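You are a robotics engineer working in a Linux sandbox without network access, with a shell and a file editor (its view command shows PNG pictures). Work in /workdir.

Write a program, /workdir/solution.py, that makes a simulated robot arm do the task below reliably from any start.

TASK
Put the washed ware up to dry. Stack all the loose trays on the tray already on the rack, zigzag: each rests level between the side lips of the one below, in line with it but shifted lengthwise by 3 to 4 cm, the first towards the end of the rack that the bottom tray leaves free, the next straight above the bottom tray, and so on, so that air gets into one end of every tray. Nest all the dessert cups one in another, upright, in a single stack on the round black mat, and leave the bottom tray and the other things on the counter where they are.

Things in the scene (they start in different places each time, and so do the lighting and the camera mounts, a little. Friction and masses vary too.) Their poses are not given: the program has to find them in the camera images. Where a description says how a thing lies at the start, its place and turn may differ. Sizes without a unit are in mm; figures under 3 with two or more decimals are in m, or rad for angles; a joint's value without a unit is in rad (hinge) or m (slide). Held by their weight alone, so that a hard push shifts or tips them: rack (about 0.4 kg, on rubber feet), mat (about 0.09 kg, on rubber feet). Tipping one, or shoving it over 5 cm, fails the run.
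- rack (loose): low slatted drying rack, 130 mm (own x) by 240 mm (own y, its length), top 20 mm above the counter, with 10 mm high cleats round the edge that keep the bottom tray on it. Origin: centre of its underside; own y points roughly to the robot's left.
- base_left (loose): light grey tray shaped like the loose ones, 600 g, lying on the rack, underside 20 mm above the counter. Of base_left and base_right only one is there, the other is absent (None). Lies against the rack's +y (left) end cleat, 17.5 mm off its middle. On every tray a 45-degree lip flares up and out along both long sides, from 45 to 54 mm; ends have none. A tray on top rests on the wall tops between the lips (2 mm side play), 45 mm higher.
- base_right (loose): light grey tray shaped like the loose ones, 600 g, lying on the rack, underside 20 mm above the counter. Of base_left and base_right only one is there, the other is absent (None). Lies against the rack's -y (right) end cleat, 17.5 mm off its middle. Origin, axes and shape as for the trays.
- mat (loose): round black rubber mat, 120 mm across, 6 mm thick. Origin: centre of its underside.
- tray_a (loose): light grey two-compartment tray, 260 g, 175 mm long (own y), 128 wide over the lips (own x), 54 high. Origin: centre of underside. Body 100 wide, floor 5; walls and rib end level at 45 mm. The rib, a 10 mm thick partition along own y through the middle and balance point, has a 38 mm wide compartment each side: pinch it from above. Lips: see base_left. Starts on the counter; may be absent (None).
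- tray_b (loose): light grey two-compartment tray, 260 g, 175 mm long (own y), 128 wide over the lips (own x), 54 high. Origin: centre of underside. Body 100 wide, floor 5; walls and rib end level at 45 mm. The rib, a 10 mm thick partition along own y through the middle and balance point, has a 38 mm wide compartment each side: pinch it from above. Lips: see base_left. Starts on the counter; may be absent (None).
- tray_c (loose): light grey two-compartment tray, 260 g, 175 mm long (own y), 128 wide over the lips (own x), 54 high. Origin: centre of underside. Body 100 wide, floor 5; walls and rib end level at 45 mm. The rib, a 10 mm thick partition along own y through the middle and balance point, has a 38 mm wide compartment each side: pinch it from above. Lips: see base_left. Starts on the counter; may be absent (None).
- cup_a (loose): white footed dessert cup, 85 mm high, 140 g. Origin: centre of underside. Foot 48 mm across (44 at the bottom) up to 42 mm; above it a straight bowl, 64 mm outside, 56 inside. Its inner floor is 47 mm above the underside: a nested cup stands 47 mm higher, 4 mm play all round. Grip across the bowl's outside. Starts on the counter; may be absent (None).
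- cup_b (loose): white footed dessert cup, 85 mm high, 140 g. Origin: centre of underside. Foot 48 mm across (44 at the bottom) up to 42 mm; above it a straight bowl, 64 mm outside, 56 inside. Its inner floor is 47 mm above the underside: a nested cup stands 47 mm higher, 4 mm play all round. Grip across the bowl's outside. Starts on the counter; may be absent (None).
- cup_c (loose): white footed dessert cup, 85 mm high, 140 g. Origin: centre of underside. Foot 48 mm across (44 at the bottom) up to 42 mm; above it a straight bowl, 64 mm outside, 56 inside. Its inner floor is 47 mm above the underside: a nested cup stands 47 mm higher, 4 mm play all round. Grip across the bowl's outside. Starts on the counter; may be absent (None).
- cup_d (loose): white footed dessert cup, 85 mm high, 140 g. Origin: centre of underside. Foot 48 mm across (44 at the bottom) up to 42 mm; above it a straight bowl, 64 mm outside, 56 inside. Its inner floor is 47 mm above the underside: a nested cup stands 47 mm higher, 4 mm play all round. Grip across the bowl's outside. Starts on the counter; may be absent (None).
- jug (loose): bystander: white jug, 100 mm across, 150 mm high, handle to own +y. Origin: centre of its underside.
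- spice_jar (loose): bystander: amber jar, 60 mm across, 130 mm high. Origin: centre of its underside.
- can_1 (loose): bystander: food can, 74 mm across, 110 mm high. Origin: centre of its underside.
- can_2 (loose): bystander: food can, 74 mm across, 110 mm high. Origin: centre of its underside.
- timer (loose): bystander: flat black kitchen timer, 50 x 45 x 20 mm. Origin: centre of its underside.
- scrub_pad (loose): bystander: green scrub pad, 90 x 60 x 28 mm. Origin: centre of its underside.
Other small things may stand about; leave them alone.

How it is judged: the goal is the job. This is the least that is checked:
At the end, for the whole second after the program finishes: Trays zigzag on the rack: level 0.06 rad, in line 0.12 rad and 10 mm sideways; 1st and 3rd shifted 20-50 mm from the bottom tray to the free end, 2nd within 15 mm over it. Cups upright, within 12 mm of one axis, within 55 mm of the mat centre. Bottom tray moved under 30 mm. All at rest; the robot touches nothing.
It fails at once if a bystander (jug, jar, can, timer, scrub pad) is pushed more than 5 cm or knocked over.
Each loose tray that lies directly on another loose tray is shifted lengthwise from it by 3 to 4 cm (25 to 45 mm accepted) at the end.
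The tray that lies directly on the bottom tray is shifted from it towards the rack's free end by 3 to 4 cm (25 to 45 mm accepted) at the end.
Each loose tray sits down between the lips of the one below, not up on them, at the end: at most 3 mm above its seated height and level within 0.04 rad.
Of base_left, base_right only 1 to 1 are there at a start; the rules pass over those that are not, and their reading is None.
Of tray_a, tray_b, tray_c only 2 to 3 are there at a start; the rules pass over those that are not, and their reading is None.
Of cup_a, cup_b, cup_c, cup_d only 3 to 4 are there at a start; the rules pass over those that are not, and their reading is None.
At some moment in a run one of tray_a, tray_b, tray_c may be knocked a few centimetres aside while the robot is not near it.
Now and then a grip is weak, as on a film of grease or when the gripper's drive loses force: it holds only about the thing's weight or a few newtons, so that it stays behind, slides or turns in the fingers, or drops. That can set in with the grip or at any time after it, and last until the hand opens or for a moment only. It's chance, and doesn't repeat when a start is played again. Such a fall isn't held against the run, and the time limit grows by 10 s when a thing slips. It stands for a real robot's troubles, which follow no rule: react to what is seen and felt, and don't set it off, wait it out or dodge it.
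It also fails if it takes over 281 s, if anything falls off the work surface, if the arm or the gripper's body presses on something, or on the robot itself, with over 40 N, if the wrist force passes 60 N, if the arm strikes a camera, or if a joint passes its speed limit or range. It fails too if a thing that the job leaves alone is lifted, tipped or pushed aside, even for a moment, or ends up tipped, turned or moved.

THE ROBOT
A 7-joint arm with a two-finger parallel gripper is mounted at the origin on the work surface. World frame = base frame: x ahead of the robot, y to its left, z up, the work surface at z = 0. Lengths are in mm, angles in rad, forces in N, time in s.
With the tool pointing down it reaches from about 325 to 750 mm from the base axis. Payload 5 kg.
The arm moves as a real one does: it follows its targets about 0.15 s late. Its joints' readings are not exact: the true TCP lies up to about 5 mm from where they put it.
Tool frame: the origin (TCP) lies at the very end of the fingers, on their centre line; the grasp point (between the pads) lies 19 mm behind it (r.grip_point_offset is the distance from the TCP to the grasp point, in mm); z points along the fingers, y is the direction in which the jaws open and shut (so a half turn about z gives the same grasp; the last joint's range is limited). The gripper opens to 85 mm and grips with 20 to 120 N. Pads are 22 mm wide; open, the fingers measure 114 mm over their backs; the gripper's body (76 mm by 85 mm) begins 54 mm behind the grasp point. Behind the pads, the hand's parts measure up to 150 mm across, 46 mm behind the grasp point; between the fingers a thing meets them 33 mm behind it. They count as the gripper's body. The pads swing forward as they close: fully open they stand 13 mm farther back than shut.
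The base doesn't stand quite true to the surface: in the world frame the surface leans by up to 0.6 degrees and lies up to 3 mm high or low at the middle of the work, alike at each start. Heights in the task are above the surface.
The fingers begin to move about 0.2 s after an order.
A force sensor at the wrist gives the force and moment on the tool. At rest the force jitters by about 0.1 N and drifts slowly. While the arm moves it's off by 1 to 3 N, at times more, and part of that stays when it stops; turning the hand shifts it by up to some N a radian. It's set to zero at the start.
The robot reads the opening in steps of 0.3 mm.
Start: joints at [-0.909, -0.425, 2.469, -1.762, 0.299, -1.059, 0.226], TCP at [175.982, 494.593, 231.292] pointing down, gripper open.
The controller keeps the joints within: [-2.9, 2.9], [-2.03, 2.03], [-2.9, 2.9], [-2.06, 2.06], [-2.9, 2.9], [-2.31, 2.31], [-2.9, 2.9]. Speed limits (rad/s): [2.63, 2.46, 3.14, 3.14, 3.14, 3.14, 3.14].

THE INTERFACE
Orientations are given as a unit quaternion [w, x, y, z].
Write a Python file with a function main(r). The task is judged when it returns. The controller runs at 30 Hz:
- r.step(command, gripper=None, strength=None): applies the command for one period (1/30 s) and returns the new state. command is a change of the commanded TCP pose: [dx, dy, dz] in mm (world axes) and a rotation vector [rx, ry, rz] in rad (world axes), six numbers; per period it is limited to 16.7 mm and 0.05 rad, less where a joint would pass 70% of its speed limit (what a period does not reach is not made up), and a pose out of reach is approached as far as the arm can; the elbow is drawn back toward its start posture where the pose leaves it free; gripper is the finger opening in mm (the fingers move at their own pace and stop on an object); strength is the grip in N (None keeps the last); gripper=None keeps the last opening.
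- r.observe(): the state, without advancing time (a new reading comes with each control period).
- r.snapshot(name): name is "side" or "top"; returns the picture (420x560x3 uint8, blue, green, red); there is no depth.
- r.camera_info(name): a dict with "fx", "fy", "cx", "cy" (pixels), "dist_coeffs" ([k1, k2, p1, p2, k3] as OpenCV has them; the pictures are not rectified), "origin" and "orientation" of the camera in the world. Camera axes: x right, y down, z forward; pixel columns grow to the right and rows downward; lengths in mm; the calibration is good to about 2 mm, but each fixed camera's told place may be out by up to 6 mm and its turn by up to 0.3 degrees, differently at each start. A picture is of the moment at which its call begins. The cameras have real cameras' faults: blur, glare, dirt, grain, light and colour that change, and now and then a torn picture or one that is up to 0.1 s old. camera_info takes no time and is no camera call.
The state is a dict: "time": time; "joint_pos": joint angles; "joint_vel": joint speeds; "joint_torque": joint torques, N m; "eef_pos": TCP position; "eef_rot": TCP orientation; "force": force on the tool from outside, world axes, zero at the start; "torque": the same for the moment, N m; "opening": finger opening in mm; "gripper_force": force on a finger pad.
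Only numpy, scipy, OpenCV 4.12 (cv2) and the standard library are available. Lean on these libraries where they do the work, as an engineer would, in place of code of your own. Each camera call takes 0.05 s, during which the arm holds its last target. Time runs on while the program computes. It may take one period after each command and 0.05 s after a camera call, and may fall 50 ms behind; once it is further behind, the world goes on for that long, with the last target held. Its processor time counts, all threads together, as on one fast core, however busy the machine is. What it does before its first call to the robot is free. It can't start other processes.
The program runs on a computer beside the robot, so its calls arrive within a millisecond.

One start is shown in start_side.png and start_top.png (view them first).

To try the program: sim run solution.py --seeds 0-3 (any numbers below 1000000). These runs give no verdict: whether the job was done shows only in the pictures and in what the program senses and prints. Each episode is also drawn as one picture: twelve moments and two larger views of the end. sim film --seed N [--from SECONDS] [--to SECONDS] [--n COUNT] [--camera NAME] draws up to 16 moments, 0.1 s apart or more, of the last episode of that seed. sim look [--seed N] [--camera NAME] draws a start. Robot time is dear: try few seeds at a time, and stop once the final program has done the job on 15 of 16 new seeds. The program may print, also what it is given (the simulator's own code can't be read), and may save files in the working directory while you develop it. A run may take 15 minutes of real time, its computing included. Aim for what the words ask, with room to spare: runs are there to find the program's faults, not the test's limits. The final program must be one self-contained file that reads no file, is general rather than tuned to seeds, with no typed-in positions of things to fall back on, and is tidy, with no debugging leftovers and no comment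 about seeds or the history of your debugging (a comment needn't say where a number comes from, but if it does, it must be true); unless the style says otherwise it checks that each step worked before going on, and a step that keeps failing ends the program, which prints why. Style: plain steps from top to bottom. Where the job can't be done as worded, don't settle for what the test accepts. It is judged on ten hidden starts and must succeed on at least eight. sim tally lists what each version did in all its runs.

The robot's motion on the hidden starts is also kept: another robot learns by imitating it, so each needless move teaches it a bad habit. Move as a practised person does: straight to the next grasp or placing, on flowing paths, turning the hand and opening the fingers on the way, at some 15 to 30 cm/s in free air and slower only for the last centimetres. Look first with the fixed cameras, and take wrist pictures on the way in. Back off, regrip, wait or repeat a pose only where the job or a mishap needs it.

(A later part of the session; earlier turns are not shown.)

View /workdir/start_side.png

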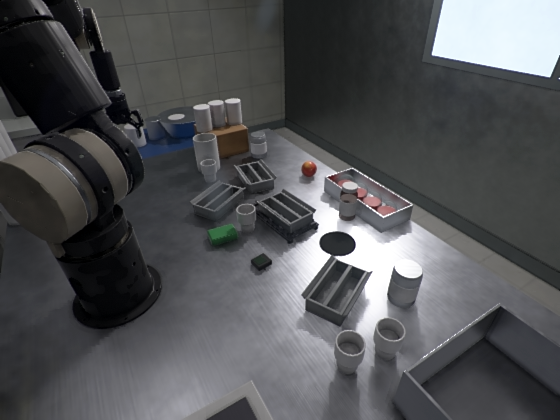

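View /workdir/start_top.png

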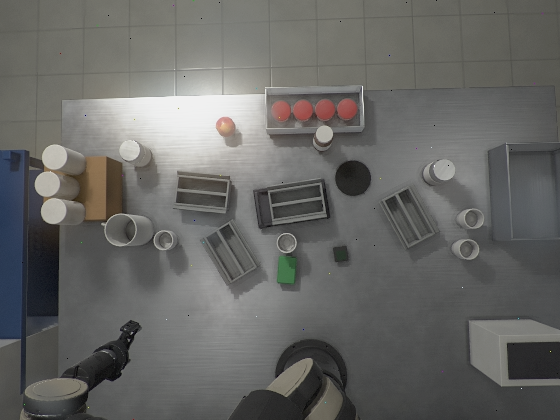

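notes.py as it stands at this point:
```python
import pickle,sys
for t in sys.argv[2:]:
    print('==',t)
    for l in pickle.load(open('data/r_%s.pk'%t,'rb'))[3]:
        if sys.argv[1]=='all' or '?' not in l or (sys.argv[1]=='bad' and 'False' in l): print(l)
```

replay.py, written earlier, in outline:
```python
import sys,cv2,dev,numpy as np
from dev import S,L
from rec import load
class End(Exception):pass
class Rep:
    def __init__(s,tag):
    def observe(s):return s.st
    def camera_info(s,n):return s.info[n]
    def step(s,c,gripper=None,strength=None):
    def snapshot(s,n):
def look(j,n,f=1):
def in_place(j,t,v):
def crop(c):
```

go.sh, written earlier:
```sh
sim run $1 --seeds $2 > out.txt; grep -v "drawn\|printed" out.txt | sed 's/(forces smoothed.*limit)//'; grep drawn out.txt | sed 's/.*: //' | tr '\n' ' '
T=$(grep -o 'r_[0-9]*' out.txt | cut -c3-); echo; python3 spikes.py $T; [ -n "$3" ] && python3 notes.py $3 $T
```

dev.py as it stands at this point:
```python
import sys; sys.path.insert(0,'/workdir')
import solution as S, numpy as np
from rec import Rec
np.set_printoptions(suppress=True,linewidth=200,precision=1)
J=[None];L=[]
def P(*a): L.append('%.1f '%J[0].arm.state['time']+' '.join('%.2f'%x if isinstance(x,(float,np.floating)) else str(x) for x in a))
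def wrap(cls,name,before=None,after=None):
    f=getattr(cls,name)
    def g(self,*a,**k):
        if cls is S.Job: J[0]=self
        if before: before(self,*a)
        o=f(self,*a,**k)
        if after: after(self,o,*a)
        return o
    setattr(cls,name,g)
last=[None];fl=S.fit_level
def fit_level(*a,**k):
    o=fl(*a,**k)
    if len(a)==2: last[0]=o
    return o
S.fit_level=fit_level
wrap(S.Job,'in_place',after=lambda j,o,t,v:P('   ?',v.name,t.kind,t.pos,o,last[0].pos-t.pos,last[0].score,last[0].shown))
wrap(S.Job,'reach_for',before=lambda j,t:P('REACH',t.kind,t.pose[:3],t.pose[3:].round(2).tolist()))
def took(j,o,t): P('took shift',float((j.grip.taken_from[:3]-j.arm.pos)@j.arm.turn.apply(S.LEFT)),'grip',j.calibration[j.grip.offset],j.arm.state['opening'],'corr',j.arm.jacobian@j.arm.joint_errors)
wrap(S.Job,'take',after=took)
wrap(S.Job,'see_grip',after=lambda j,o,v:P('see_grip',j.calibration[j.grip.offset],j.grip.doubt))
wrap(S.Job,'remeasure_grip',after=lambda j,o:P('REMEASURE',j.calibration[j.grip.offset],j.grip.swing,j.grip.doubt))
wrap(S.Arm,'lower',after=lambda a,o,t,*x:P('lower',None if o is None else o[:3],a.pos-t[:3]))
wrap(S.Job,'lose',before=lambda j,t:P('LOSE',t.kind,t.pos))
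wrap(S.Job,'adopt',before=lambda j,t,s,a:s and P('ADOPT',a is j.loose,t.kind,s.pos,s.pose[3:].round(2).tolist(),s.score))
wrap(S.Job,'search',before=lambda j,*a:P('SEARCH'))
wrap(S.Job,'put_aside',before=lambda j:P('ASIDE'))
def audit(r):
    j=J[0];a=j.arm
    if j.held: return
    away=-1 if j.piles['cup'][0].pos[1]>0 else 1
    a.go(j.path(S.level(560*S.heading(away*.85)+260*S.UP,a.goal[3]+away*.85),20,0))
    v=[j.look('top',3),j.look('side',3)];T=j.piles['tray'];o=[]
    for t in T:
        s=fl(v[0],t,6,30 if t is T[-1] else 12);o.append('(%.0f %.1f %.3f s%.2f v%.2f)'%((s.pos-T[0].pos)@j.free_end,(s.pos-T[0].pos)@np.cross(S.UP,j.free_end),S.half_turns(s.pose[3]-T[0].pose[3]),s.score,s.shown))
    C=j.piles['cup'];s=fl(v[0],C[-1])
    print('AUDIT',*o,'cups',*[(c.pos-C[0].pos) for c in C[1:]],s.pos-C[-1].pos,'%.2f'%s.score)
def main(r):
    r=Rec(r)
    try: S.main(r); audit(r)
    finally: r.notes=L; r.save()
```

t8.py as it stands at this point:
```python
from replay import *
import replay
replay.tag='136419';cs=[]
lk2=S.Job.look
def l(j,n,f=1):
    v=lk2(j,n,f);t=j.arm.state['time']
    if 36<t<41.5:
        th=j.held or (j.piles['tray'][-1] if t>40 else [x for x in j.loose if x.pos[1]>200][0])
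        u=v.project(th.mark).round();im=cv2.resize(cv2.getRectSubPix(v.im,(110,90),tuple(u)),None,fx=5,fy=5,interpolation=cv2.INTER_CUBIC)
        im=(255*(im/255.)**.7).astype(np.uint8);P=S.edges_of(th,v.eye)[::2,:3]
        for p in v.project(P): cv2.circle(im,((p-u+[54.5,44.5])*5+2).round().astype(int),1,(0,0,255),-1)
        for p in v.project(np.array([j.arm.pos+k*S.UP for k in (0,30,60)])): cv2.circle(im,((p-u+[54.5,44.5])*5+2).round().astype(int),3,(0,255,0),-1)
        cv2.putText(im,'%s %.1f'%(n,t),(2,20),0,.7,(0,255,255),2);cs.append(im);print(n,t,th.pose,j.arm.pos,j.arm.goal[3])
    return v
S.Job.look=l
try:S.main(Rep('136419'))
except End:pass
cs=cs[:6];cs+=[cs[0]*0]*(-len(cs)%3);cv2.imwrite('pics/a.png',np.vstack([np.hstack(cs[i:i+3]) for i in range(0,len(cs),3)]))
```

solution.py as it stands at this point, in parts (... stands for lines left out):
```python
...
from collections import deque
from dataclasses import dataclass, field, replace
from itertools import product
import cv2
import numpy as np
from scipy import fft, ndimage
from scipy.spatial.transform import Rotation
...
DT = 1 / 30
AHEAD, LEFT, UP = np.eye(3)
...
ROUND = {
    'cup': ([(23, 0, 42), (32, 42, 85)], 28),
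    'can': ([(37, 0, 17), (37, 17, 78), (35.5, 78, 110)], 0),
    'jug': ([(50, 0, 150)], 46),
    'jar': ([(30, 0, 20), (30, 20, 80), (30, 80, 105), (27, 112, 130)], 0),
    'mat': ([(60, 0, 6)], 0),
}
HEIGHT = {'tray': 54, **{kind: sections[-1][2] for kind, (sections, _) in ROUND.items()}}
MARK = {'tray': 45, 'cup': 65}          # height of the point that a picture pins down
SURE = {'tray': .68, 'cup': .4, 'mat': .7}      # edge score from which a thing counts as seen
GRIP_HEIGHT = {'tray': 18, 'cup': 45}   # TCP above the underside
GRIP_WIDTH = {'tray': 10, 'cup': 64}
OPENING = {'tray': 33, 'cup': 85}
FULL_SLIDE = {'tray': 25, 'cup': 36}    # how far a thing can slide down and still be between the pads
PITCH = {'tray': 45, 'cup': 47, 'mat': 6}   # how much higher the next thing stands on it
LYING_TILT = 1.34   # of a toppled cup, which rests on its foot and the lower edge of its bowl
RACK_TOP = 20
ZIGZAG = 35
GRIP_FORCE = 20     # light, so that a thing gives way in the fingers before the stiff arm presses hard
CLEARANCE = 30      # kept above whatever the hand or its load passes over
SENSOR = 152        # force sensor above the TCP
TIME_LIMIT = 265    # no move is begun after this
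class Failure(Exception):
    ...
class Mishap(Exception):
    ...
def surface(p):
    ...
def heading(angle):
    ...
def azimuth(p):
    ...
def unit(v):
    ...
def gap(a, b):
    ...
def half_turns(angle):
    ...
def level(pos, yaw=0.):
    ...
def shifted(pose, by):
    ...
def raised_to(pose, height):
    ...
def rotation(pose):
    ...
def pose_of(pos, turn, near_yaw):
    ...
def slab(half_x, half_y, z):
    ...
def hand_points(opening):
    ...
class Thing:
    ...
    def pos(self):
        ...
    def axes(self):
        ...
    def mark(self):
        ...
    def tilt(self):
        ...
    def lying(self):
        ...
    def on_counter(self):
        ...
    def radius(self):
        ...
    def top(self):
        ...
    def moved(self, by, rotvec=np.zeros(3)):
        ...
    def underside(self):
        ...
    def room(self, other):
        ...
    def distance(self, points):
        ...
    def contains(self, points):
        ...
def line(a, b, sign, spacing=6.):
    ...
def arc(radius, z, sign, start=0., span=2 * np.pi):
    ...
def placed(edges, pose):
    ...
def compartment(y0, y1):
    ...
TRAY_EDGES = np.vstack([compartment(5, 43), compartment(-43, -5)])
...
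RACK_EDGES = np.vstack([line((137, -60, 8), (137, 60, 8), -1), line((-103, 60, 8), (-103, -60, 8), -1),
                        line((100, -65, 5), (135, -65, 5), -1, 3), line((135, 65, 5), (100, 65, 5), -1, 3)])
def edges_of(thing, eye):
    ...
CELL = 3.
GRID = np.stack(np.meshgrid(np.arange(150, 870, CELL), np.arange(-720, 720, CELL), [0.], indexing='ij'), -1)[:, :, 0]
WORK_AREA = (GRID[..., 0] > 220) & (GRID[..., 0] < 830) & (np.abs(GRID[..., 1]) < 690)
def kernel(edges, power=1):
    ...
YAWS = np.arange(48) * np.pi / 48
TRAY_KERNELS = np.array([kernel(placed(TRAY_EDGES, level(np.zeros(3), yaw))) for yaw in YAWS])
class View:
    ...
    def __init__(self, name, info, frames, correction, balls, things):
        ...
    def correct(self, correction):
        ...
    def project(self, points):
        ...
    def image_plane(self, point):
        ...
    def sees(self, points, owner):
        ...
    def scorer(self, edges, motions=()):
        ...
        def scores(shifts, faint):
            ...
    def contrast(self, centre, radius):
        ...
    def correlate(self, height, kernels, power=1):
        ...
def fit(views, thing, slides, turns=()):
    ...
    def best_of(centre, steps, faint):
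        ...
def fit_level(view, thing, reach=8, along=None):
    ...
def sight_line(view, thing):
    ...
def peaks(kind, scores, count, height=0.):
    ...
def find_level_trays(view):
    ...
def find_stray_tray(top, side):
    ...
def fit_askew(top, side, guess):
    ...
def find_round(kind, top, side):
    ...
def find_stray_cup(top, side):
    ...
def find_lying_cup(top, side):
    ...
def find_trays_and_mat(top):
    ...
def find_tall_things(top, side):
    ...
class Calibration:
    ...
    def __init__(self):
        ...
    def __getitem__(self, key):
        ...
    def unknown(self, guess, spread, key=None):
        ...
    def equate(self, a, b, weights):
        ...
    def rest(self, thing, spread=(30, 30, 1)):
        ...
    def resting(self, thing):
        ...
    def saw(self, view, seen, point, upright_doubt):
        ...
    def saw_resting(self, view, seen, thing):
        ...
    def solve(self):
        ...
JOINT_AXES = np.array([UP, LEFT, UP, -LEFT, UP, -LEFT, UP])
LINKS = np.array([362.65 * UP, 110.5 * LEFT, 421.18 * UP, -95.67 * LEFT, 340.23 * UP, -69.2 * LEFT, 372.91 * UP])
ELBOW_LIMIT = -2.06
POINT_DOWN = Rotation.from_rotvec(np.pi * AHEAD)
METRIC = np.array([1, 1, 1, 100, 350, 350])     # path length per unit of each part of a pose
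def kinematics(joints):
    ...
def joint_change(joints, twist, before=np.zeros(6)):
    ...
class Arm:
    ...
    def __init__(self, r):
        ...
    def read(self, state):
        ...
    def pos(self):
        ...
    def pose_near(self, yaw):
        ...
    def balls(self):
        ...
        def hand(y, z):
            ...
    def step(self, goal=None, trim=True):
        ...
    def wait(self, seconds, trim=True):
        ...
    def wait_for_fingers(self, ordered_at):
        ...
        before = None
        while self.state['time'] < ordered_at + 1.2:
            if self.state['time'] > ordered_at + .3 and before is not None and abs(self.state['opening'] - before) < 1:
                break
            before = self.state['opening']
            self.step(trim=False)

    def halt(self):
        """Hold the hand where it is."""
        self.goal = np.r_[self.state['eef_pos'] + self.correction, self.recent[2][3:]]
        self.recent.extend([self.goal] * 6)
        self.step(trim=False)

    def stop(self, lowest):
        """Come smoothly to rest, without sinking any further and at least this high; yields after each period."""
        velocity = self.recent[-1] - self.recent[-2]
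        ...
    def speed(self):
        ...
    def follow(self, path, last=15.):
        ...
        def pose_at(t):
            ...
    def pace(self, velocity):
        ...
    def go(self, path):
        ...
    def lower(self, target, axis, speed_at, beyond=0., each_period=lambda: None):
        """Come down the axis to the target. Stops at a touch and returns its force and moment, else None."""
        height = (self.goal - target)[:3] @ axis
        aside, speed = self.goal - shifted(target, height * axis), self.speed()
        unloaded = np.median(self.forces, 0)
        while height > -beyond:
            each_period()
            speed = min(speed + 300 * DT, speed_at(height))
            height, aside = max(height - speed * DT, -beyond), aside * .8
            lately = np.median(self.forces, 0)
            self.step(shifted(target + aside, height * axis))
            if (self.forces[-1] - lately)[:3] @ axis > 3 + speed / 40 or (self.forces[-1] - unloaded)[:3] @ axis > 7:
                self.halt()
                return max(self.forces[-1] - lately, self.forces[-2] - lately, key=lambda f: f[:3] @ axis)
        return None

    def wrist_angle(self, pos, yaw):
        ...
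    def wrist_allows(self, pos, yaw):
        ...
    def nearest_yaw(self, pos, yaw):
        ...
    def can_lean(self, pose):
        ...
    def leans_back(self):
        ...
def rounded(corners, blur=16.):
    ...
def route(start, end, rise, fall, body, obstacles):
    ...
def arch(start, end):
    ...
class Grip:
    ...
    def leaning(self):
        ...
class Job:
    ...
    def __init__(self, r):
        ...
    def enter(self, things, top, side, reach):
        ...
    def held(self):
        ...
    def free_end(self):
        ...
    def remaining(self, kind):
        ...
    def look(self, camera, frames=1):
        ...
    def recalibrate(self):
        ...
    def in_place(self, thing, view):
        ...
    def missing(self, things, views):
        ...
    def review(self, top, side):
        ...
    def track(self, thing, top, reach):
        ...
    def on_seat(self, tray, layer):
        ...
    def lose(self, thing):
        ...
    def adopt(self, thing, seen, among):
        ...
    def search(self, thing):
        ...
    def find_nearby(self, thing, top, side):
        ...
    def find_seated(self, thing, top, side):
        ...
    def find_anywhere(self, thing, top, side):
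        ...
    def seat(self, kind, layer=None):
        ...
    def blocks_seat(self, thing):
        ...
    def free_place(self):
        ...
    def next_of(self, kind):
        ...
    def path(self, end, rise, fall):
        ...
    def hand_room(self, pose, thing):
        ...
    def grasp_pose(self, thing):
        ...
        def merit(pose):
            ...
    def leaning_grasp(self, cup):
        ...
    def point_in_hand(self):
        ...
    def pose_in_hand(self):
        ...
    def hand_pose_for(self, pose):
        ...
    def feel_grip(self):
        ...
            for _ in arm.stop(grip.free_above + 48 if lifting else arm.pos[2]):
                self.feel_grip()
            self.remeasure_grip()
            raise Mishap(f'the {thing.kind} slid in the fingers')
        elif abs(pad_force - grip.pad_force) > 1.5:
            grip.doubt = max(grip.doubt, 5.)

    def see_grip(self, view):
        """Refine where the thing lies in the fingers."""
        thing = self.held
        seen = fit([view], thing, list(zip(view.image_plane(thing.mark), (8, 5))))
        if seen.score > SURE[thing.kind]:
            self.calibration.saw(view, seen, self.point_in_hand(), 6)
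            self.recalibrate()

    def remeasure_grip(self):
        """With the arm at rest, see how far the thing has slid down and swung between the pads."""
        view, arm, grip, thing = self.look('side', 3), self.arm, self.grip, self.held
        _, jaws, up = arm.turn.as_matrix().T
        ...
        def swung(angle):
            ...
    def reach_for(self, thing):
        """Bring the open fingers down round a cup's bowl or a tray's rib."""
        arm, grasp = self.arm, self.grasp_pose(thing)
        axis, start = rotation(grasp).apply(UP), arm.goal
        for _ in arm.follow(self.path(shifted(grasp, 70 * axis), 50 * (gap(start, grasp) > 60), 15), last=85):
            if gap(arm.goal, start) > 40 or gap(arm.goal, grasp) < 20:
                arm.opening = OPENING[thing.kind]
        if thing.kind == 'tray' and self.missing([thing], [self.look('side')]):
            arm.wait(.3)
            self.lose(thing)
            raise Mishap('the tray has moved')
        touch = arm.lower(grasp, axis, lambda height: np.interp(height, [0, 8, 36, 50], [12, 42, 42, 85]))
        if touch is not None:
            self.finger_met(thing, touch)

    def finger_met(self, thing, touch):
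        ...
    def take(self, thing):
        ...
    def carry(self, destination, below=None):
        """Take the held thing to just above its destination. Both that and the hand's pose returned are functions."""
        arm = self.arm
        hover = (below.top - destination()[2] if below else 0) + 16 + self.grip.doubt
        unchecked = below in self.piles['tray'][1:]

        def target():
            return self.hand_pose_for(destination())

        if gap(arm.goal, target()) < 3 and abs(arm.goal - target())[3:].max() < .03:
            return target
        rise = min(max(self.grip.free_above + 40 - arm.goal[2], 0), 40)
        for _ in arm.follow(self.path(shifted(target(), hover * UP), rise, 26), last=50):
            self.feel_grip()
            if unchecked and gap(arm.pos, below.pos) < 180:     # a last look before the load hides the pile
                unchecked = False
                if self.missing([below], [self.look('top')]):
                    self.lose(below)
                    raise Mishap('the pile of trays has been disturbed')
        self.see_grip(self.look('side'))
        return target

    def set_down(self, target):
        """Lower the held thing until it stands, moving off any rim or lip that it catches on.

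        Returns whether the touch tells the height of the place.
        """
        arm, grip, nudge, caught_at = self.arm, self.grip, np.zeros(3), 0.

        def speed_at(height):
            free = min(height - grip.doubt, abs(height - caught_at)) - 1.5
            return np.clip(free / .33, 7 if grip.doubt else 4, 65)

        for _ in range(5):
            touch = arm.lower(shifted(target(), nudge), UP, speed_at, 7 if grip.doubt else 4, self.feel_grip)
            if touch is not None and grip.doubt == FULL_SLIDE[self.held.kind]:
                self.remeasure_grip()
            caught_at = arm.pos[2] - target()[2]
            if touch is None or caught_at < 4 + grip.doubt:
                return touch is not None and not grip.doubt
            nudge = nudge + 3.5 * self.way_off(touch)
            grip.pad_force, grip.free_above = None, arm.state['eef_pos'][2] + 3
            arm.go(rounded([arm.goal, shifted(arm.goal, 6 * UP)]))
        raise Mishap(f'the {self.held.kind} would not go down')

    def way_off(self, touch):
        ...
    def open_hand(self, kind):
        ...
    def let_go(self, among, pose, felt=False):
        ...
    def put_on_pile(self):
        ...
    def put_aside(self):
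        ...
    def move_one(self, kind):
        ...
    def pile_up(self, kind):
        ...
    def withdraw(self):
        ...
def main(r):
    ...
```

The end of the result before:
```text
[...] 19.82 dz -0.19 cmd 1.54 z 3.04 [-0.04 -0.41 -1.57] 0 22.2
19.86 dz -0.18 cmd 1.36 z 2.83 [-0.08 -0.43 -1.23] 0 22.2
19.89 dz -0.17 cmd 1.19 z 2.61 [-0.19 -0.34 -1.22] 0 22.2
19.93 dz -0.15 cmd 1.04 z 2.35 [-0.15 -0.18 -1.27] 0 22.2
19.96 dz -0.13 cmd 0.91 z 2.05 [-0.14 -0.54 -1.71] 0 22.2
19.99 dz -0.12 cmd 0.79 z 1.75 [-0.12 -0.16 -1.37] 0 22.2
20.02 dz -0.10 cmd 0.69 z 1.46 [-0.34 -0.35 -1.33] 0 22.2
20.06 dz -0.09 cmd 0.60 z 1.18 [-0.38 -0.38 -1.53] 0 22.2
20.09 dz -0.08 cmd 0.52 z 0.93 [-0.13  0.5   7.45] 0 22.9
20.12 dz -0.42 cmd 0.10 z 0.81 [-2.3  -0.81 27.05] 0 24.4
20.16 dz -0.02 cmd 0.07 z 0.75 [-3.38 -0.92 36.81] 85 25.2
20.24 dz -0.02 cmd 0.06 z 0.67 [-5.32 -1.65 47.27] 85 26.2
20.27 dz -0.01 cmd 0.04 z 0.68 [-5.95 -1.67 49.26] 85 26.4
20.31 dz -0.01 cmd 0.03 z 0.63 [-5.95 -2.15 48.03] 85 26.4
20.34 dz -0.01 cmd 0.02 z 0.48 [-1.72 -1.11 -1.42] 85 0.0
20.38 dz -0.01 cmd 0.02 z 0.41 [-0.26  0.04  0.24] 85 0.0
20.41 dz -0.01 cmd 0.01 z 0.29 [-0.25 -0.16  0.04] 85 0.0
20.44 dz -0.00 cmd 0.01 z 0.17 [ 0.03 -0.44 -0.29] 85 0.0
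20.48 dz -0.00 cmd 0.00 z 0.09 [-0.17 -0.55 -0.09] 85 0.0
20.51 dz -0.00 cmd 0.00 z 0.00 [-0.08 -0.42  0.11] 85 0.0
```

```bash
cd /workdir && cp solution.py v9.py && python3 - <<'E'
s=open('solution.py').read()
def rep(a,b):
    global s
    assert s.count(a)==1,a
    s=s.replace(a,b)
rep('''    def halt(self):
        """Hold the hand where it is."""
        self.goal = np.r_[self.state['eef_pos'] + self.correction, self.recent[2][3:]]
''','''    def ease_off(self, axis):
        """Hold the hand a millimetre back along the axis, which takes the load off what it has touched."""
        here = max(self.state['eef_pos'], self.sent[-1][:3], key=lambda pos: pos @ axis)
        self.goal = np.r_[here + self.correction + axis, self.recent[2][3:]]
''')
rep('''        """Come down the axis to the target. Stops at a touch and returns its force and moment, else None."""
        height = (self.goal - target)[:3] @ axis
        aside, speed = self.goal - shifted(target, height * axis), self.speed()
        unloaded = np.median(self.forces, 0)
        while height > -beyond:
            each_period()
            speed = min(speed + 300 * DT, speed_at(height))
            height, aside = max(height - speed * DT, -beyond), aside * .8
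            lately = np.median(self.forces, 0)
            self.step(shifted(target + aside, height * axis))
            if (self.forces[-1] - lately)[:3] @ axis > 3 + speed / 40 or (self.forces[-1] - unloaded)[:3] @ axis > 7:
                self.halt()
''','''        """Come down the axis to the pose that target returns. Stops at a touch and returns its force and moment."""
        height, speed = (self.goal - target())[:3] @ axis, self.speed()
        aim = shifted(self.goal, -height * axis)
        unloaded = np.median(self.forces, 0)
        while height > -beyond:
            each_period()
            speed = min(speed + 300 * DT, speed_at(height))
            height, aim = max(height - speed * DT, -beyond), aim + .2 * (target() - aim)
            lately = np.median(self.forces, 0)
            self.step(shifted(aim, height * axis))
            if (self.forces[-1] - lately)[:3] @ axis > 3 + speed / 40 or (self.forces[-1] - unloaded)[:3] @ axis > 7:
                self.ease_off(axis)
''')
rep('arm.lower(grasp, axis,','arm.lower(lambda: grasp, axis,')
rep('''    def see_grip(self, view):
        """Refine where the thing lies in the fingers."""
        thing = self.held
        seen = fit([view], thing, list(zip(view.image_plane(thing.mark), (8, 5))))
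        if seen.score > SURE[thing.kind]:
            self.calibration.saw(view, seen, self.point_in_hand(), 6)
''','''    def see_grip(self, reaches, upright_doubt):
        """Refine where the thing lies in the fingers, seeking it within a sideways and an upright reach."""
        view, thing = self.look('side'), self.held
        seen = fit([view], thing, list(zip(view.image_plane(thing.mark), reaches)))
        if seen.score > SURE[thing.kind]:
            self.calibration.saw(view, seen, self.point_in_hand(), upright_doubt)
''')
rep("self.see_grip(self.look('side'))","self.see_grip((8, 5), 6)")
rep('''        arm, grip, nudge, caught_at = self.arm, self.grip, np.zeros(3), 0.

        def speed_at(height):
            free = min(height - grip.doubt, abs(height - caught_at)) - 1.5
            return np.clip(free / .33, 7 if grip.doubt else 4, 65)

        for _ in range(5):
            touch = arm.lower(shifted(target(), nudge), UP, speed_at, 7 if grip.doubt else 4, self.feel_grip)
''','''        arm, grip, nudge, caught_at = self.arm, self.grip, np.zeros(3), 0.
        unchecked = self.held.kind == 'tray'

        def speed_at(height):
            free = min(height - grip.doubt, abs(height - caught_at)) - 2
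            return np.clip(free / .33, 7 if grip.doubt else 4, 65)

        def watch():
            nonlocal unchecked
            self.feel_grip()
            if unchecked and arm.goal[2] - target()[2] < 12 + grip.doubt:   # no lip guides a tray lengthwise
                unchecked = False
                self.see_grip((15, 10), 4)

        for _ in range(5):
            touch = arm.lower(lambda: shifted(target(), nudge), UP, speed_at, 7 if grip.doubt else 4, watch)
''')
open('solution.py','w').write(s)
d=open('dev.py').read()
d=d.replace("after=lambda j,o,v:P('see_grip',j.calibration[j.grip.offset],j.grip.doubt)","after=lambda j,o,*v:P('see_grip',j.calibration[j.grip.offset],j.grip.doubt,'corr',j.arm.jacobian@j.arm.joint_errors,lf[0])")
d=d.replace("a.pos-t[:3]))","a.pos-t()[:3]))")
d=d.replace("S.fit_level=fit_level\n","""S.fit_level=fit_level
lf=[''];ft=S.fit
def fit(v,t,*a,**k):
    o=ft(v,t,*a,**k);lf[0]='fit %s s%.2f v%.2f'%(v[0].image_plane(t.mark)@(o.pos-t.pos),o.score,o.shown);return o
S.fit=fit
""")
open('dev.py','w').write(d)
E
grep -n "halt" solution.py; rm -f data/r_*.p[0-9]*; bash go.sh dev.py 102-103 x; for t in $(grep -o 'r_[0-9]*' out.txt | cut -c3-); do python3 notes.py all $t | grep "see_grip\|took\|lower \["; done
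```

```text
seed 102: ran (71.42 s, 1.08 s of it while the program computed)
  peaks : {'wrist_N': 17.72, 'joint_speed': 0.67}
    Done: 4 cups nested, 3 trays stacked.
    AUDIT (0 0.0 0.000 s0.00 v0.00) (36 0.7 0.000 s0.00 v0.00) (0 2.1 0.006 s0.99 v0.24) (38 3.0 -0.004 s0.97 v1.00) cups [0.4 0.8 6.3] [ 1.2  1.3 53.4] [  0.2   1.2 100.4] [ -0.4   0.7 147.9] [ 0.1 -0.8  0. ] 0.60
    saved data/r_135153
seed 103: ran (52.79 s, 1.04 s of it while the program computed)
  peaks : {'wrist_N': 22.62, 'joint_speed': 0.67}
    Done: 3 cups nested, 2 trays stacked.
    AUDIT (0 0.0 0.000 s0.00 v0.00) (36 -1.5 0.011 s0.98 v0.24) (0 -1.2 0.004 s0.98 v1.00) cups [-0.2 -1.3  6.3] [-0.3 -0.6 53.7] [  0.2  -0.7 100.9] [-0.4  0.4  0. ] 0.86
    saved data/r_136419
2 run
/workdir/pics/film_110_102.png /workdir/pics/film_110_103.png 
135153: 7.6:18N/0.52(v5) 11.1:20N/1.02(v4) 15.3:24N/0.79(v1) 19.3:17N/0.40(v3) 23.5:13N/0.41(v4) 28.0:16N/0.37(v4) 33.6:18N/0.58(v5) 39.2:9N/0.26(v3) 43.5:7N/0.37(v1) 47.9:3N/0.32(v3) 52.0:7N/0.45(v4) 56.3:4N/0.34(v3) 61.0:11N/0.34(v1) 65.0:3N/0.32(v3) 
136419: 7.6:23N/1.00(v3) 13.0:27N/0.64(v4) 16.9:16N/0.52(v4) 24.3:21N/0.61(v2) 28.5:15N/0.22(v4) 32.7:9N/0.31(v3) 37.3:3N/0.23(v2) 41.7:10N/0.38(v1) 46.2:2N/0.32(v2) 
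== 135153
0.0 REACH cup [ 456.2 -396.4    2.2] [0.0, 0.0, 0.0]
7.2 lower None [0.  0.4 3.5]
7.7 took shift -0.65 grip [ -1.1   0.  -45.2] 62.33 corr [ 0.7  0.7 -0. ]
9.5 see_grip [ -1.2   0.  -45.1] 0.00 corr [ 0.4  0.8 -0.2] fit [0.5 0.5] s0.53 v0.56
11.1 lower [-2.4  3.9 18.8] [0.1 0.1 0.8]
11.5 LOSE tray [614.  248.7   1.6]
11.5 ADOPT True tray [645.7 275.3   1.7] [1.5, 0.0, 0.0] 0.97
11.5 REACH cup [427.7 -19.7   0.9] [0.0, 0.0, 0.0]
14.8 lower None [-0.4  0.1  3.5]
15.3 took shift -0.13 grip [ -0.6  -0.  -45.1] 64.68 corr [-0.1  1.2 -0.3]
17.1 see_grip [ -0.1   0.  -44.9] 0.00 corr [ 0.7  1.4 -0.5] fit [-0.8  0.7] s0.53 v0.56
19.3 lower [-0.6  1.  14.8] [ 0.  -0.1  0.9]
19.7 REACH cup [ 573.5 -423.8    2.7] [0.0, 0.0, 0.0]
23.0 lower None [-0.2  0.4  2.7]
23.5 took shift -1.23 grip [  0.    0.  -45.9] 64.68 corr [2.  2.1 0. ]
25.5 see_grip [  0.    0.  -45.7] 0.00 corr [ 1.2  1.6 -0. ] fit [-0.   2.8] s0.69 v0.54
28.1 lower [-0.7 -0.2 13.3] [-0.  -0.  -0.5]
28.5 REACH cup [403.4 411.5   0.3] [0.0, 0.0, 0.0]
33.1 lower None [-0.5  0.1  3.7]
33.6 took shift 0.25 grip [  0.1   0.  -44.7] 64.09 corr [-1.7  2.   0. ]
37.0 see_grip [  2.3   0.1 -44.5] 0.00 corr [ 1.   1.7 -0.6] fit [-2.9  2.3] s0.58 v0.58
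39.2 lower [0.  0.4 7.2] [0.1 0.  0.9]
39.6 REACH tray [ 630.6 -305.8    2.4] [2.5, 0.0, 0.0]
43.0 lower None [-0.3  0.7  2.7]
43.5 took shift 0.19 grip [  0.1  -0.  -17.9] 9.70 corr [ 1.2  2.6 -0.4]
46.1 see_grip [ -1.3  -0.2 -18.1] 0.00 corr [0.9 2.5 0.3] fit [-2.4 -0. ] s0.95 v0.66
46.4 see_grip [ -1.2  -0.2 -18.1] 0.00 corr [0.9 2.5 0.3] fit [ 0.3 -0.7] s0.94 v0.67
47.9 lower [-0.3  0.1  3.3] [0.2 0.1 1.2]
48.3 REACH tray [645.5 275.7   1.7] [1.5, 0.0, 0.0]
51.5 lower None [-0.7  0.4  3.1]
52.0 took shift 0.15 grip [  0.8   0.2 -18.1] 9.70 corr [-0.6  2.7 -0.2]
54.2 see_grip [  0.2   0.2 -18.1] 0.00 corr [0.9 2.5 0.1] fit [-1.  -1.3] s0.93 v0.67
54.6 see_grip [  0.4   0.2 -18.2] 0.00 corr [0.8 2.5 0.1] fit [ 0.5 -0.7] s0.94 v0.67
56.2 lower [-0.9  0.   6.3] [0.2 0.  0.3]
56.7 REACH tray [400.  260.5   0.9] [0.62, 0.0, 0.0]
60.6 lower None [-0.7 -0.   3.1]
61.1 took shift 0.51 grip [  1.3  -0.3 -18.7] 9.70 corr [-1.3  1.5 -0.6]
63.3 see_grip [  0.7  -0.4 -18.7] 0.00 corr [ 0.3  1.9 -0.5] fit [-1.  -1.5] s0.95 v0.67
63.7 see_grip [  0.3  -0.5 -18.8] 0.00 corr [ 0.4  1.9 -0.4] fit [-0.9 -1.3] s0.93 v0.67
65.0 lower [-0.5  0.6  3.8] [ 0.  -0.1  1.6]
== 136419
0.0 REACH cup [ 592.4 -394.3    2.4] [0.0, 0.0, 0.0]
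7.2 lower None [-0.5 -0.2  4.2]
7.7 took shift -0.51 grip [  0.6   0.  -45. ] 62.03 corr [0.5 0.6 0. ]
11.2 see_grip [  0.5   0.  -45. ] 0.00 corr [-0.2  0.7 -0. ] fit [0.2 2. ] s0.60 v0.60
13.0 lower [-3.4 -0.1 21.8] [-0.  -0.   0.2]
13.4 REACH cup [462.6 454.3   1.5] [0.0, 0.0, 0.0]
16.4 lower None [-0.5  0.   3.1]
16.9 took shift -0.46 grip [ -0.1  -0.  -45.3] 62.33 corr [-0.4  0.8  0.1]
18.6 see_grip [  0.8   0.  -45.1] 0.00 corr [-0.4  0.9 -0.1] fit [-0.7  2. ] s0.66 v0.60
20.3 lower [-0.2 -0.2  3.9] [-0.5 -0.   1.9]
20.7 REACH cup [444.8  44.3   1. ] [0.0, 0.0, 0.0]
23.8 lower None [-0.5 -0.1  3.2]
24.3 LOSE tray [621.3 318.    1.6]
24.3 ADOPT True tray [632.4 281.3   1.6] [2.43, 0.0, 0.0] 0.99
24.3 took shift 0.18 grip [  0.1   0.  -44.8] 62.33 corr [-0.2  1.1 -0.2]
26.4 see_grip [  1.9   0.1 -44.1] 0.00 corr [-0.9 -0.1 -1. ] fit [-2.4  1.8] s0.59 v0.61
28.5 lower [-0.4  0.2 11.6] [0.1 0.1 1. ]
29.0 REACH tray [632.4 281.1   1.6] [2.43, 0.0, 0.0]
32.3 lower None [-0.6  0.1  2.8]
32.8 took shift -0.58 grip [ -0.    0.  -18.2] 9.70 corr [-1.1  1.1 -0.8]
35.5 see_grip [ -0.    0.  -18.2] 0.00 corr [-0.5  0.9 -0.5] fit [10.7  4.2] s0.65 v0.69
35.8 see_grip [  8.9   0.2 -16.3] 0.00 corr [-4.5  4.5 -2.1] fit [13.8  3.5] s0.78 v0.69
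37.3 lower [-0.3  0.1  4.8] [-0.   0.1  1. ]
37.7 REACH tray [ 483.8 -174.3    1.6] [0.1, 0.0, 0.0]
41.2 lower None [-0.4  0.4  3.7]
41.8 took shift 0.22 grip [ -0.7   0.1 -17.7] 9.70 corr [-3.6  6.2 -2.5]
44.1 see_grip [  0.7   0.3 -17.8] 0.00 corr [-5.1  3.6 -2.6] fit [2.1 0.5] s0.78 v0.70
44.4 see_grip [  1.2   0.4 -17.9] 0.00 corr [-5.3  3.6 -2.6] fit [ 1.2 -0.2] s0.84 v0.68
46.1 lower [-0.1  0.2  3.2] [0.1 0.1 0.2]
7.7 took shift -0.65 grip [ -1.1   0.  -45.2] 62.33 corr [ 0.7  0.7 -0. ]
9.5 see_grip [ -1.2   0.  -45.1] 0.00 corr [ 0.4  0.8 -0.2] fit [0.5 0.5] s0.53 v0.56
11.1 lower [-2.4  3.9 18.8] [0.1 0.1 0.8]
15.3 took shift -0.13 grip [ -0.6  -0.  -45.1] 64.68 corr [-0.1  1.2 -0.3]
17.1 see_grip [ -0.1   0.  -44.9] 0.00 corr [ 0.7  1.4 -0.5] fit [-0.8  0.7] s0.53 v0.56
19.3 lower [-0.6  1.  14.8] [ 0.  -0.1  0.9]
23.5 took shift -1.23 grip [  0.    0.  -45.9] 64.68 corr [2.  2.1 0. ]
25.5 see_grip [  0.    0.  -45.7] 0.00 corr [ 1.2  1.6 -0. ] fit [-0.   2.8] s0.69 v0.54
28.1 lower [-0.7 -0.2 13.3] [-0.  -0.  -0.5]
33.6 took shift 0.25 grip [  0.1   0.  -44.7] 64.09 corr [-1.7  2.   0. ]
37.0 see_grip [  2.3   0.1 -44.5] 0.00 corr [ 1.   1.7 -0.6] fit [-2.9  2.3] s0.58 v0.58
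39.2 lower [0.  0.4 7.2] [0.1 0.  0.9]
43.5 took shift 0.19 grip [  0.1  -0.  -17.9] 9.70 corr [ 1.2  2.6 -0.4]
46.1 see_grip [ -1.3  -0.2 -18.1] 0.00 corr [0.9 2.5 0.3] fit [-2.4 -0. ] s0.95 v0.66
46.4 see_grip [ -1.2  -0.2 -18.1] 0.00 corr [0.9 2.5 0.3] fit [ 0.3 -0.7] s0.94 v0.67
47.9 lower [-0.3  0.1  3.3] [0.2 0.1 1.2]
52.0 took shift 0.15 grip [  0.8   0.2 -18.1] 9.70 corr [-0.6  2.7 -0.2]
54.2 see_grip [  0.2   0.2 -18.1] 0.00 corr [0.9 2.5 0.1] fit [-1.  -1.3] s0.93 v0.67
54.6 see_grip [  0.4   0.2 -18.2] 0.00 corr [0.8 2.5 0.1] fit [ 0.5 -0.7] s0.94 v0.67
56.2 lower [-0.9  0.   6.3] [0.2 0.  0.3]
61.1 took shift 0.51 grip [  1.3  -0.3 -18.7] 9.70 corr [-1.3  1.5 -0.6]
63.3 see_grip [  0.7  -0.4 -18.7] 0.00 corr [ 0.3  1.9 -0.5] fit [-1.  -1.5] s0.95 v0.67
63.7 see_grip [  0.3  -0.5 -18.8] 0.00 corr [ 0.4  1.9 -0.4] fit [-0.9 -1.3] s0.93 v0.67
65.0 lower [-0.5  0.6  3.8] [ 0.  -0.1  1.6]
7.7 took shift -0.51 grip [  0.6   0.  -45. ] 62.03 corr [0.5 0.6 0. ]
11.2 see_grip [  0.5   0.  -45. ] 0.00 corr [-0.2  0.7 -0. ] fit [0.2 2. ] s0.60 v0.60
13.0 lower [-3.4 -0.1 21.8] [-0.  -0.   0.2]
16.9 took shift -0.46 grip [ -0.1  -0.  -45.3] 62.33 corr [-0.4  0.8  0.1]
18.6 see_grip [  0.8   0.  -45.1] 0.00 corr [-0.4  0.9 -0.1] fit [-0.7  2. ] s0.66 v0.60
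20.3 lower [-0.2 -0.2  3.9] [-0.5 -0.   1.9]
24.3 took shift 0.18 grip [  0.1   0.  -44.8] 62.33 corr [-0.2  1.1 -0.2]
26.4 see_grip [  1.9   0.1 -44.1] 0.00 corr [-0.9 -0.1 -1. ] fit [-2.4  1.8] s0.59 v0.61
28.5 lower [-0.4  0.2 11.6] [0.1 0.1 1. ]
32.8 took shift -0.58 grip [ -0.    0.  -18.2] 9.70 corr [-1.1  1.1 -0.8]
35.5 see_grip [ -0.    0.  -18.2] 0.00 corr [-0.5  0.9 -0.5] fit [10.7  4.2] s0.65 v0.69
35.8 see_grip [  8.9   0.2 -16.3] 0.00 corr [-4.5  4.5 -2.1] fit [13.8  3.5] s0.78 v0.69
37.3 lower [-0.3  0.1  4.8] [-0.   0.1  1. ]
41.8 took shift 0.22 grip [ -0.7   0.1 -17.7] 9.70 corr [-3.6  6.2 -2.5]
44.1 see_grip [  0.7   0.3 -17.8] 0.00 corr [-5.1  3.6 -2.6] fit [2.1 0.5] s0.78 v0.70
44.4 see_grip [  1.2   0.4 -17.9] 0.00 corr [-5.3  3.6 -2.6] fit [ 1.2 -0.2] s0.84 v0.68
46.1 lower [-0.1  0.2  3.2] [0.1 0.1 0.2]
```

```bash
cd /workdir && cat > t8.py <<'E'
from replay import *
import replay
replay.tag='136419';cs=[]
lk2=S.Job.look
def l(j,n,f=1):
    v=lk2(j,n,f);t=j.arm.state['time']
    if n=='side' and t>2 and j.held:
        th=j.held
        u=v.project(j.arm.pos+40*S.UP).round();im=cv2.resize(cv2.getRectSubPix(v.im,(80,100),tuple(u)),None,fx=5,fy=5,interpolation=cv2.INTER_CUBIC)
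        im=(255*(im/255.)**.6).astype(np.uint8);P=S.edges_of(th,v.eye)[::2,:3]
        for p in v.project(P): cv2.circle(im,((p-u+[39.5,49.5])*5+2).round().astype(int),1,(0,0,255),-1)
        for p in v.project(np.array([j.arm.pos+k*S.UP for k in (0,30,60,90,120,150,180)])): cv2.circle(im,((p-u+[39.5,49.5])*5+2).round().astype(int),2,(0,255,0),-1)
        cv2.putText(im,'%s %.1f'%(n,t),(2,20),0,.7,(0,255,255),2);cs.append(im);print('%.1f'%t,j.arm.pos,j.arm.state['joint_pos'],j.calibration['top'],j.calibration['side'],j.calibration['joints']*1000)
    return v
S.Job.look=l
try:S.main(Rep('136419'))
except End:pass
cs=cs[:12];cs+=[cs[0]*0]*(-len(cs)%4);cv2.imwrite('pics/a.png',np.vstack([np.hstack(cs[i:i+4]) for i in range(0,len(cs),4)]))
E
python3 t8.py;python3 notes.py all 136419 | grep "?" | cut -c1-120|head -60
```

View /workdir/pics/a.png

```text
7.7 [ 592.6 -394.7   47.6] [-1.1  1.1  1.1 -1.3 -1.  -1.4  0.8] [ 1.9  0.6 -2.1  0.9 -2.   1.9] [-2.2 -0.8  2.8  2.8 -0.4 -0.7] [0. 0. 0. 0. 0. 0. 0.]
11.2 [394.9 266.5  82.3] [ 0.2  0.5  0.7 -2.1 -0.4 -0.7  1.5] [ 2.3  0.9 -2.1  1.4 -2.4  1.9] [-1.8 -0.4  3.4  2.6 -0.7 -0.6] [ 0.5  0.1  0.4 -0.1  0.2  0.2  0. ]
16.9 [463.2 454.7  47. ] [ 0.2  0.9  1.1 -1.6 -0.9 -1.2  1.6] [ 2.3  1.  -1.9  1.5 -2.4  2. ] [-1.8 -0.4  3.6  2.6 -0.7 -0.6] [ 0.6 -0.   0.6  0.2  0.2  0.4  0. ]
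18.6 [404.7 266.1 172.3] [-0.1  0.3  1.1 -2.  -0.4 -1.   1.5] [ 2.3  0.9 -2.   1.4 -2.4  2.1] [-1.8 -0.5  3.6  2.7 -0.6 -0.6] [0.6 0.  0.6 0.1 0.2 0.3 0. ]
24.3 [445.   44.1  46. ] [-0.   0.6  0.3 -2.1 -0.3 -0.6  0.6] [ 2.2  1.  -2.1  1.5 -2.3  2.2] [-1.5 -0.4  3.3  3.  -0.2 -0.5] [ 1.   0.1  1.1 -0.1  0.2  0.5  0. ]
26.4 [398.4 262.4 215.3] [ 0.2  0.3  0.6 -1.9 -0.2 -1.1  1.2] [ 2.3  0.9 -2.6  1.5 -2.2  2.3] [-1.7 -0.3  3.5  2.9 -0.3 -0.5] [ 1.1  0.1  1.1 -0.3  0.3  0.4  0. ]
32.8 [633.  281.4  20. ] [-0.1  1.1  1.1 -1.4 -0.9 -1.3  1.8] [ 2.3  1.2 -2.1  1.6 -2.1  1.7] [-1.7 -0.2  4.   3.2  0.8 -1.1] [ 0.5  1.   1.3 -1.9 -0.8  0.5 -0. ]
35.5 [569.8  61.9 128.7] [-0.8  0.8  1.6 -1.9 -0.9 -1.3 -0.6] [ 2.6  1.2 -2.3  1.6 -2.   1.7] [-1.9 -0.3  4.2  3.1  0.6 -1.1] [ 0.5  1.1  1.2 -2.1 -0.8  0.4 -0. ]
35.8 [566.3  63.  105.7] [-0.8  0.8  1.5 -1.9 -0.9 -1.3 -0.6] [ 2.6  1.2 -2.3  1.6 -2.   1.7] [-1.9 -0.3  4.2  3.1  0.6 -1.1] [ 0.5  1.1  1.2 -2.1 -0.8  0.4 -0. ]
41.8 [ 483.9 -174.5   19.7] [-0.9  0.7  0.8 -2.  -0.7 -0.8  0.3] [ 1.5  1.8 -1.8  2.1 -1.3  0.6] [-5.1  1.2  3.5  3.5 -0.2 -2. ] [ 5.   2.2  2.2 -7.1  3.8 -0.   0. ]
44.1 [563.1  91.2 170.8] [-0.7  0.6  1.4 -1.8 -0.7 -1.3 -0.7] [ 1.4  1.9 -2.2  2.2 -1.5  0.6] [-5.4  1.5  4.1  3.1 -0.1 -2.4] [ 4.2  2.1  2.5 -7.7  4.3  0.1  0. ]
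44.4 [565.   92.9 152.4] [-0.7  0.7  1.4 -1.8 -0.7 -1.3 -0.7] [ 1.2  2.1 -1.6  2.2 -1.3  0.2] [-6.7  1.6  4.3  3.1 -0.5 -2.9] [ 3.8  1.7  2.4 -8.2  4.6 -0.1  0. ]
Done: 3 cups nested, 2 trays stacked.
7.7    ? top tray [622.  319.3   1.7] True [-0.4 -0.  -0. ] 0.99 1.00
7.7    ? top tray [ 482.1 -171.6    1.6] True [ 1.5 -0.4 -0. ] 0.78 1.00
7.7    ? top cup [445.5  45.4   1. ] True [ 0.  -0.5  0. ] 0.93 1.00
7.7    ? top cup [463.4 455.6   1.6] True [-0.2  0.6  0. ] 0.90 1.00
13.4    ? top tray [621.2 318.3   1.7] True [-0.7  0.2 -0. ] 0.97 1.00
13.4    ? top tray [ 481.3 -172.5    1.6] True [ 0.3 -0.2 -0. ] 0.95 1.00
13.4    ? top cup [444.7  44.5   1. ] True [0.9 0.  0. ] 0.67 1.00
13.4    ? top cup [462.7 454.6   1.5] True [-0.2  0.3  0. ] 0.90 0.92
13.4    ? top cup [396.5 265.3   5.5] None [0. 0. 0.] 0.00 0.00
13.4    ? side cup [396.5 265.3   5.5] True [ 1.6  4.1 -0. ] 0.60 0.59
16.9    ? top tray [621.1 318.    1.7] True [-0.2 -0.2  0. ] 0.99 1.00
16.9    ? top tray [ 481.2 -172.7    1.6] True [ 1.  -0.2  0. ] 0.97 1.00
16.9    ? top cup [444.6  44.2   1. ] True [ 0.6  0.9 -0. ] 0.44 0.77
16.9    ? top cup [396.7 265.3   5.6] None [0. 0. 0.] 0.00 0.00
16.9    ? side cup [396.7 265.3   5.6] True [1.1 2.5 0. ] 0.53 1.00
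20.7    ? top tray [621.3 318.    1.6] True [-0.4 -0.   0. ] 0.98 1.00
20.7    ? top tray [ 481.3 -172.8    1.6] True [ 0.3 -0.2 -0. ] 0.96 1.00
20.7    ? top cup [444.8  44.3   1. ] True [ 0.2 -0.2 -0. ] 0.75 1.00
20.7    ? top cup [396.3 265.5  53.1] None [0. 0. 0.] 0.00 0.00
20.7    ? side cup [396.3 265.5  53.1] True [-0.1 -0.4 -0. ] 0.57 0.41
24.3    ? top tray [621.3 318.    1.6] False [12.  -2.6 -0. ] 0.47 1.00
24.3    ? side tray [621.3 318.    1.6] None [ -0.2 -14.1  -0. ] 0.37 0.42
24.3    ? top tray [621.3 318.    1.6] False [12.  -2.6 -0. ] 0.46 1.00
24.3    ? top tray [ 481.3 -172.7    1.6] True [ 0.3 -0.2 -0. ] 0.96 1.00
24.3    ? top cup [396.3 265.4  53.1] True [ 0.6 -0.9  0. ] 0.62 1.00
29.0    ? top tray [ 481.7 -173.4    1.6] True [ 0.6 -0.2  0. ] 0.95 1.00
29.0    ? top tray [632.4 281.3   1.6] True [ 0.1 -0.9  0. ] 0.93 1.00
29.0    ? top cup [396.8 264.2 100.4] None [0. 0. 0.] 0.00 0.00
29.0    ? side cup [396.8 264.2 100.4] True [0.8 4.7 0. ] 0.49 0.40
30.7    ? side tray [632.4 281.1   1.6] True [0.3 1.1 0. ] 0.93 0.98
32.8    ? top tray [ 481.7 -173.     1.6] True [ 0.  -0.2  0. ] 0.94 0.88
32.8    ? top cup [396.5 264.6 100.4] True [ 0.5 -0.4  0. ] 0.93 0.44
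37.7    ? top tray [ 483.8 -174.3    1.6] True [ 1.1 -1.9  0. ] 0.98 0.34
37.7    ? top tray [568.5  60.7  67.2] None [0. 0. 0.] 0.00 0.00
37.7    ? side tray [568.5  60.7  67.2] True [0.5 0.3 0. ] 0.89 0.69
37.7    ? top cup [398.5 262.7 100.2] True [-0.3  0.1  0. ] 0.85 1.00
39.7    ? side tray [ 483.8 -174.3    1.6] True [-0.4  0.9  0. ] 0.86 0.98
41.8    ? top tray [568.7  60.7  67.3] True [-1.6 -0.7  0. ] 0.98 1.00
41.8    ? top cup [398.5 262.8 100.2] True [-0.2  0.1  0. ] 0.84 1.00
42.9    ? top tray [567.9  59.9  67.3] True [-1.   0.4  0. ] 0.99 0.88
46.5    ? top tray [568.2  59.5  67.4] None [0. 0. 0.] 0.00 0.00
46.5    ? side tray [568.2  59.5  67.4] True [-0.3 -0.7  0. ] 0.95 0.40
46.5    ? top tray [564.4  94.4 112.4] None [0. 0. 0.] 0.00 0.00
46.5    ? side tray [564.4  94.4 112.4] True [0.4 1.3 0. ] 0.85 0.70
46.5    ? top cup [399.  261.8 100.2] True [-0.5  0.4  0. ] 0.86 1.00
```

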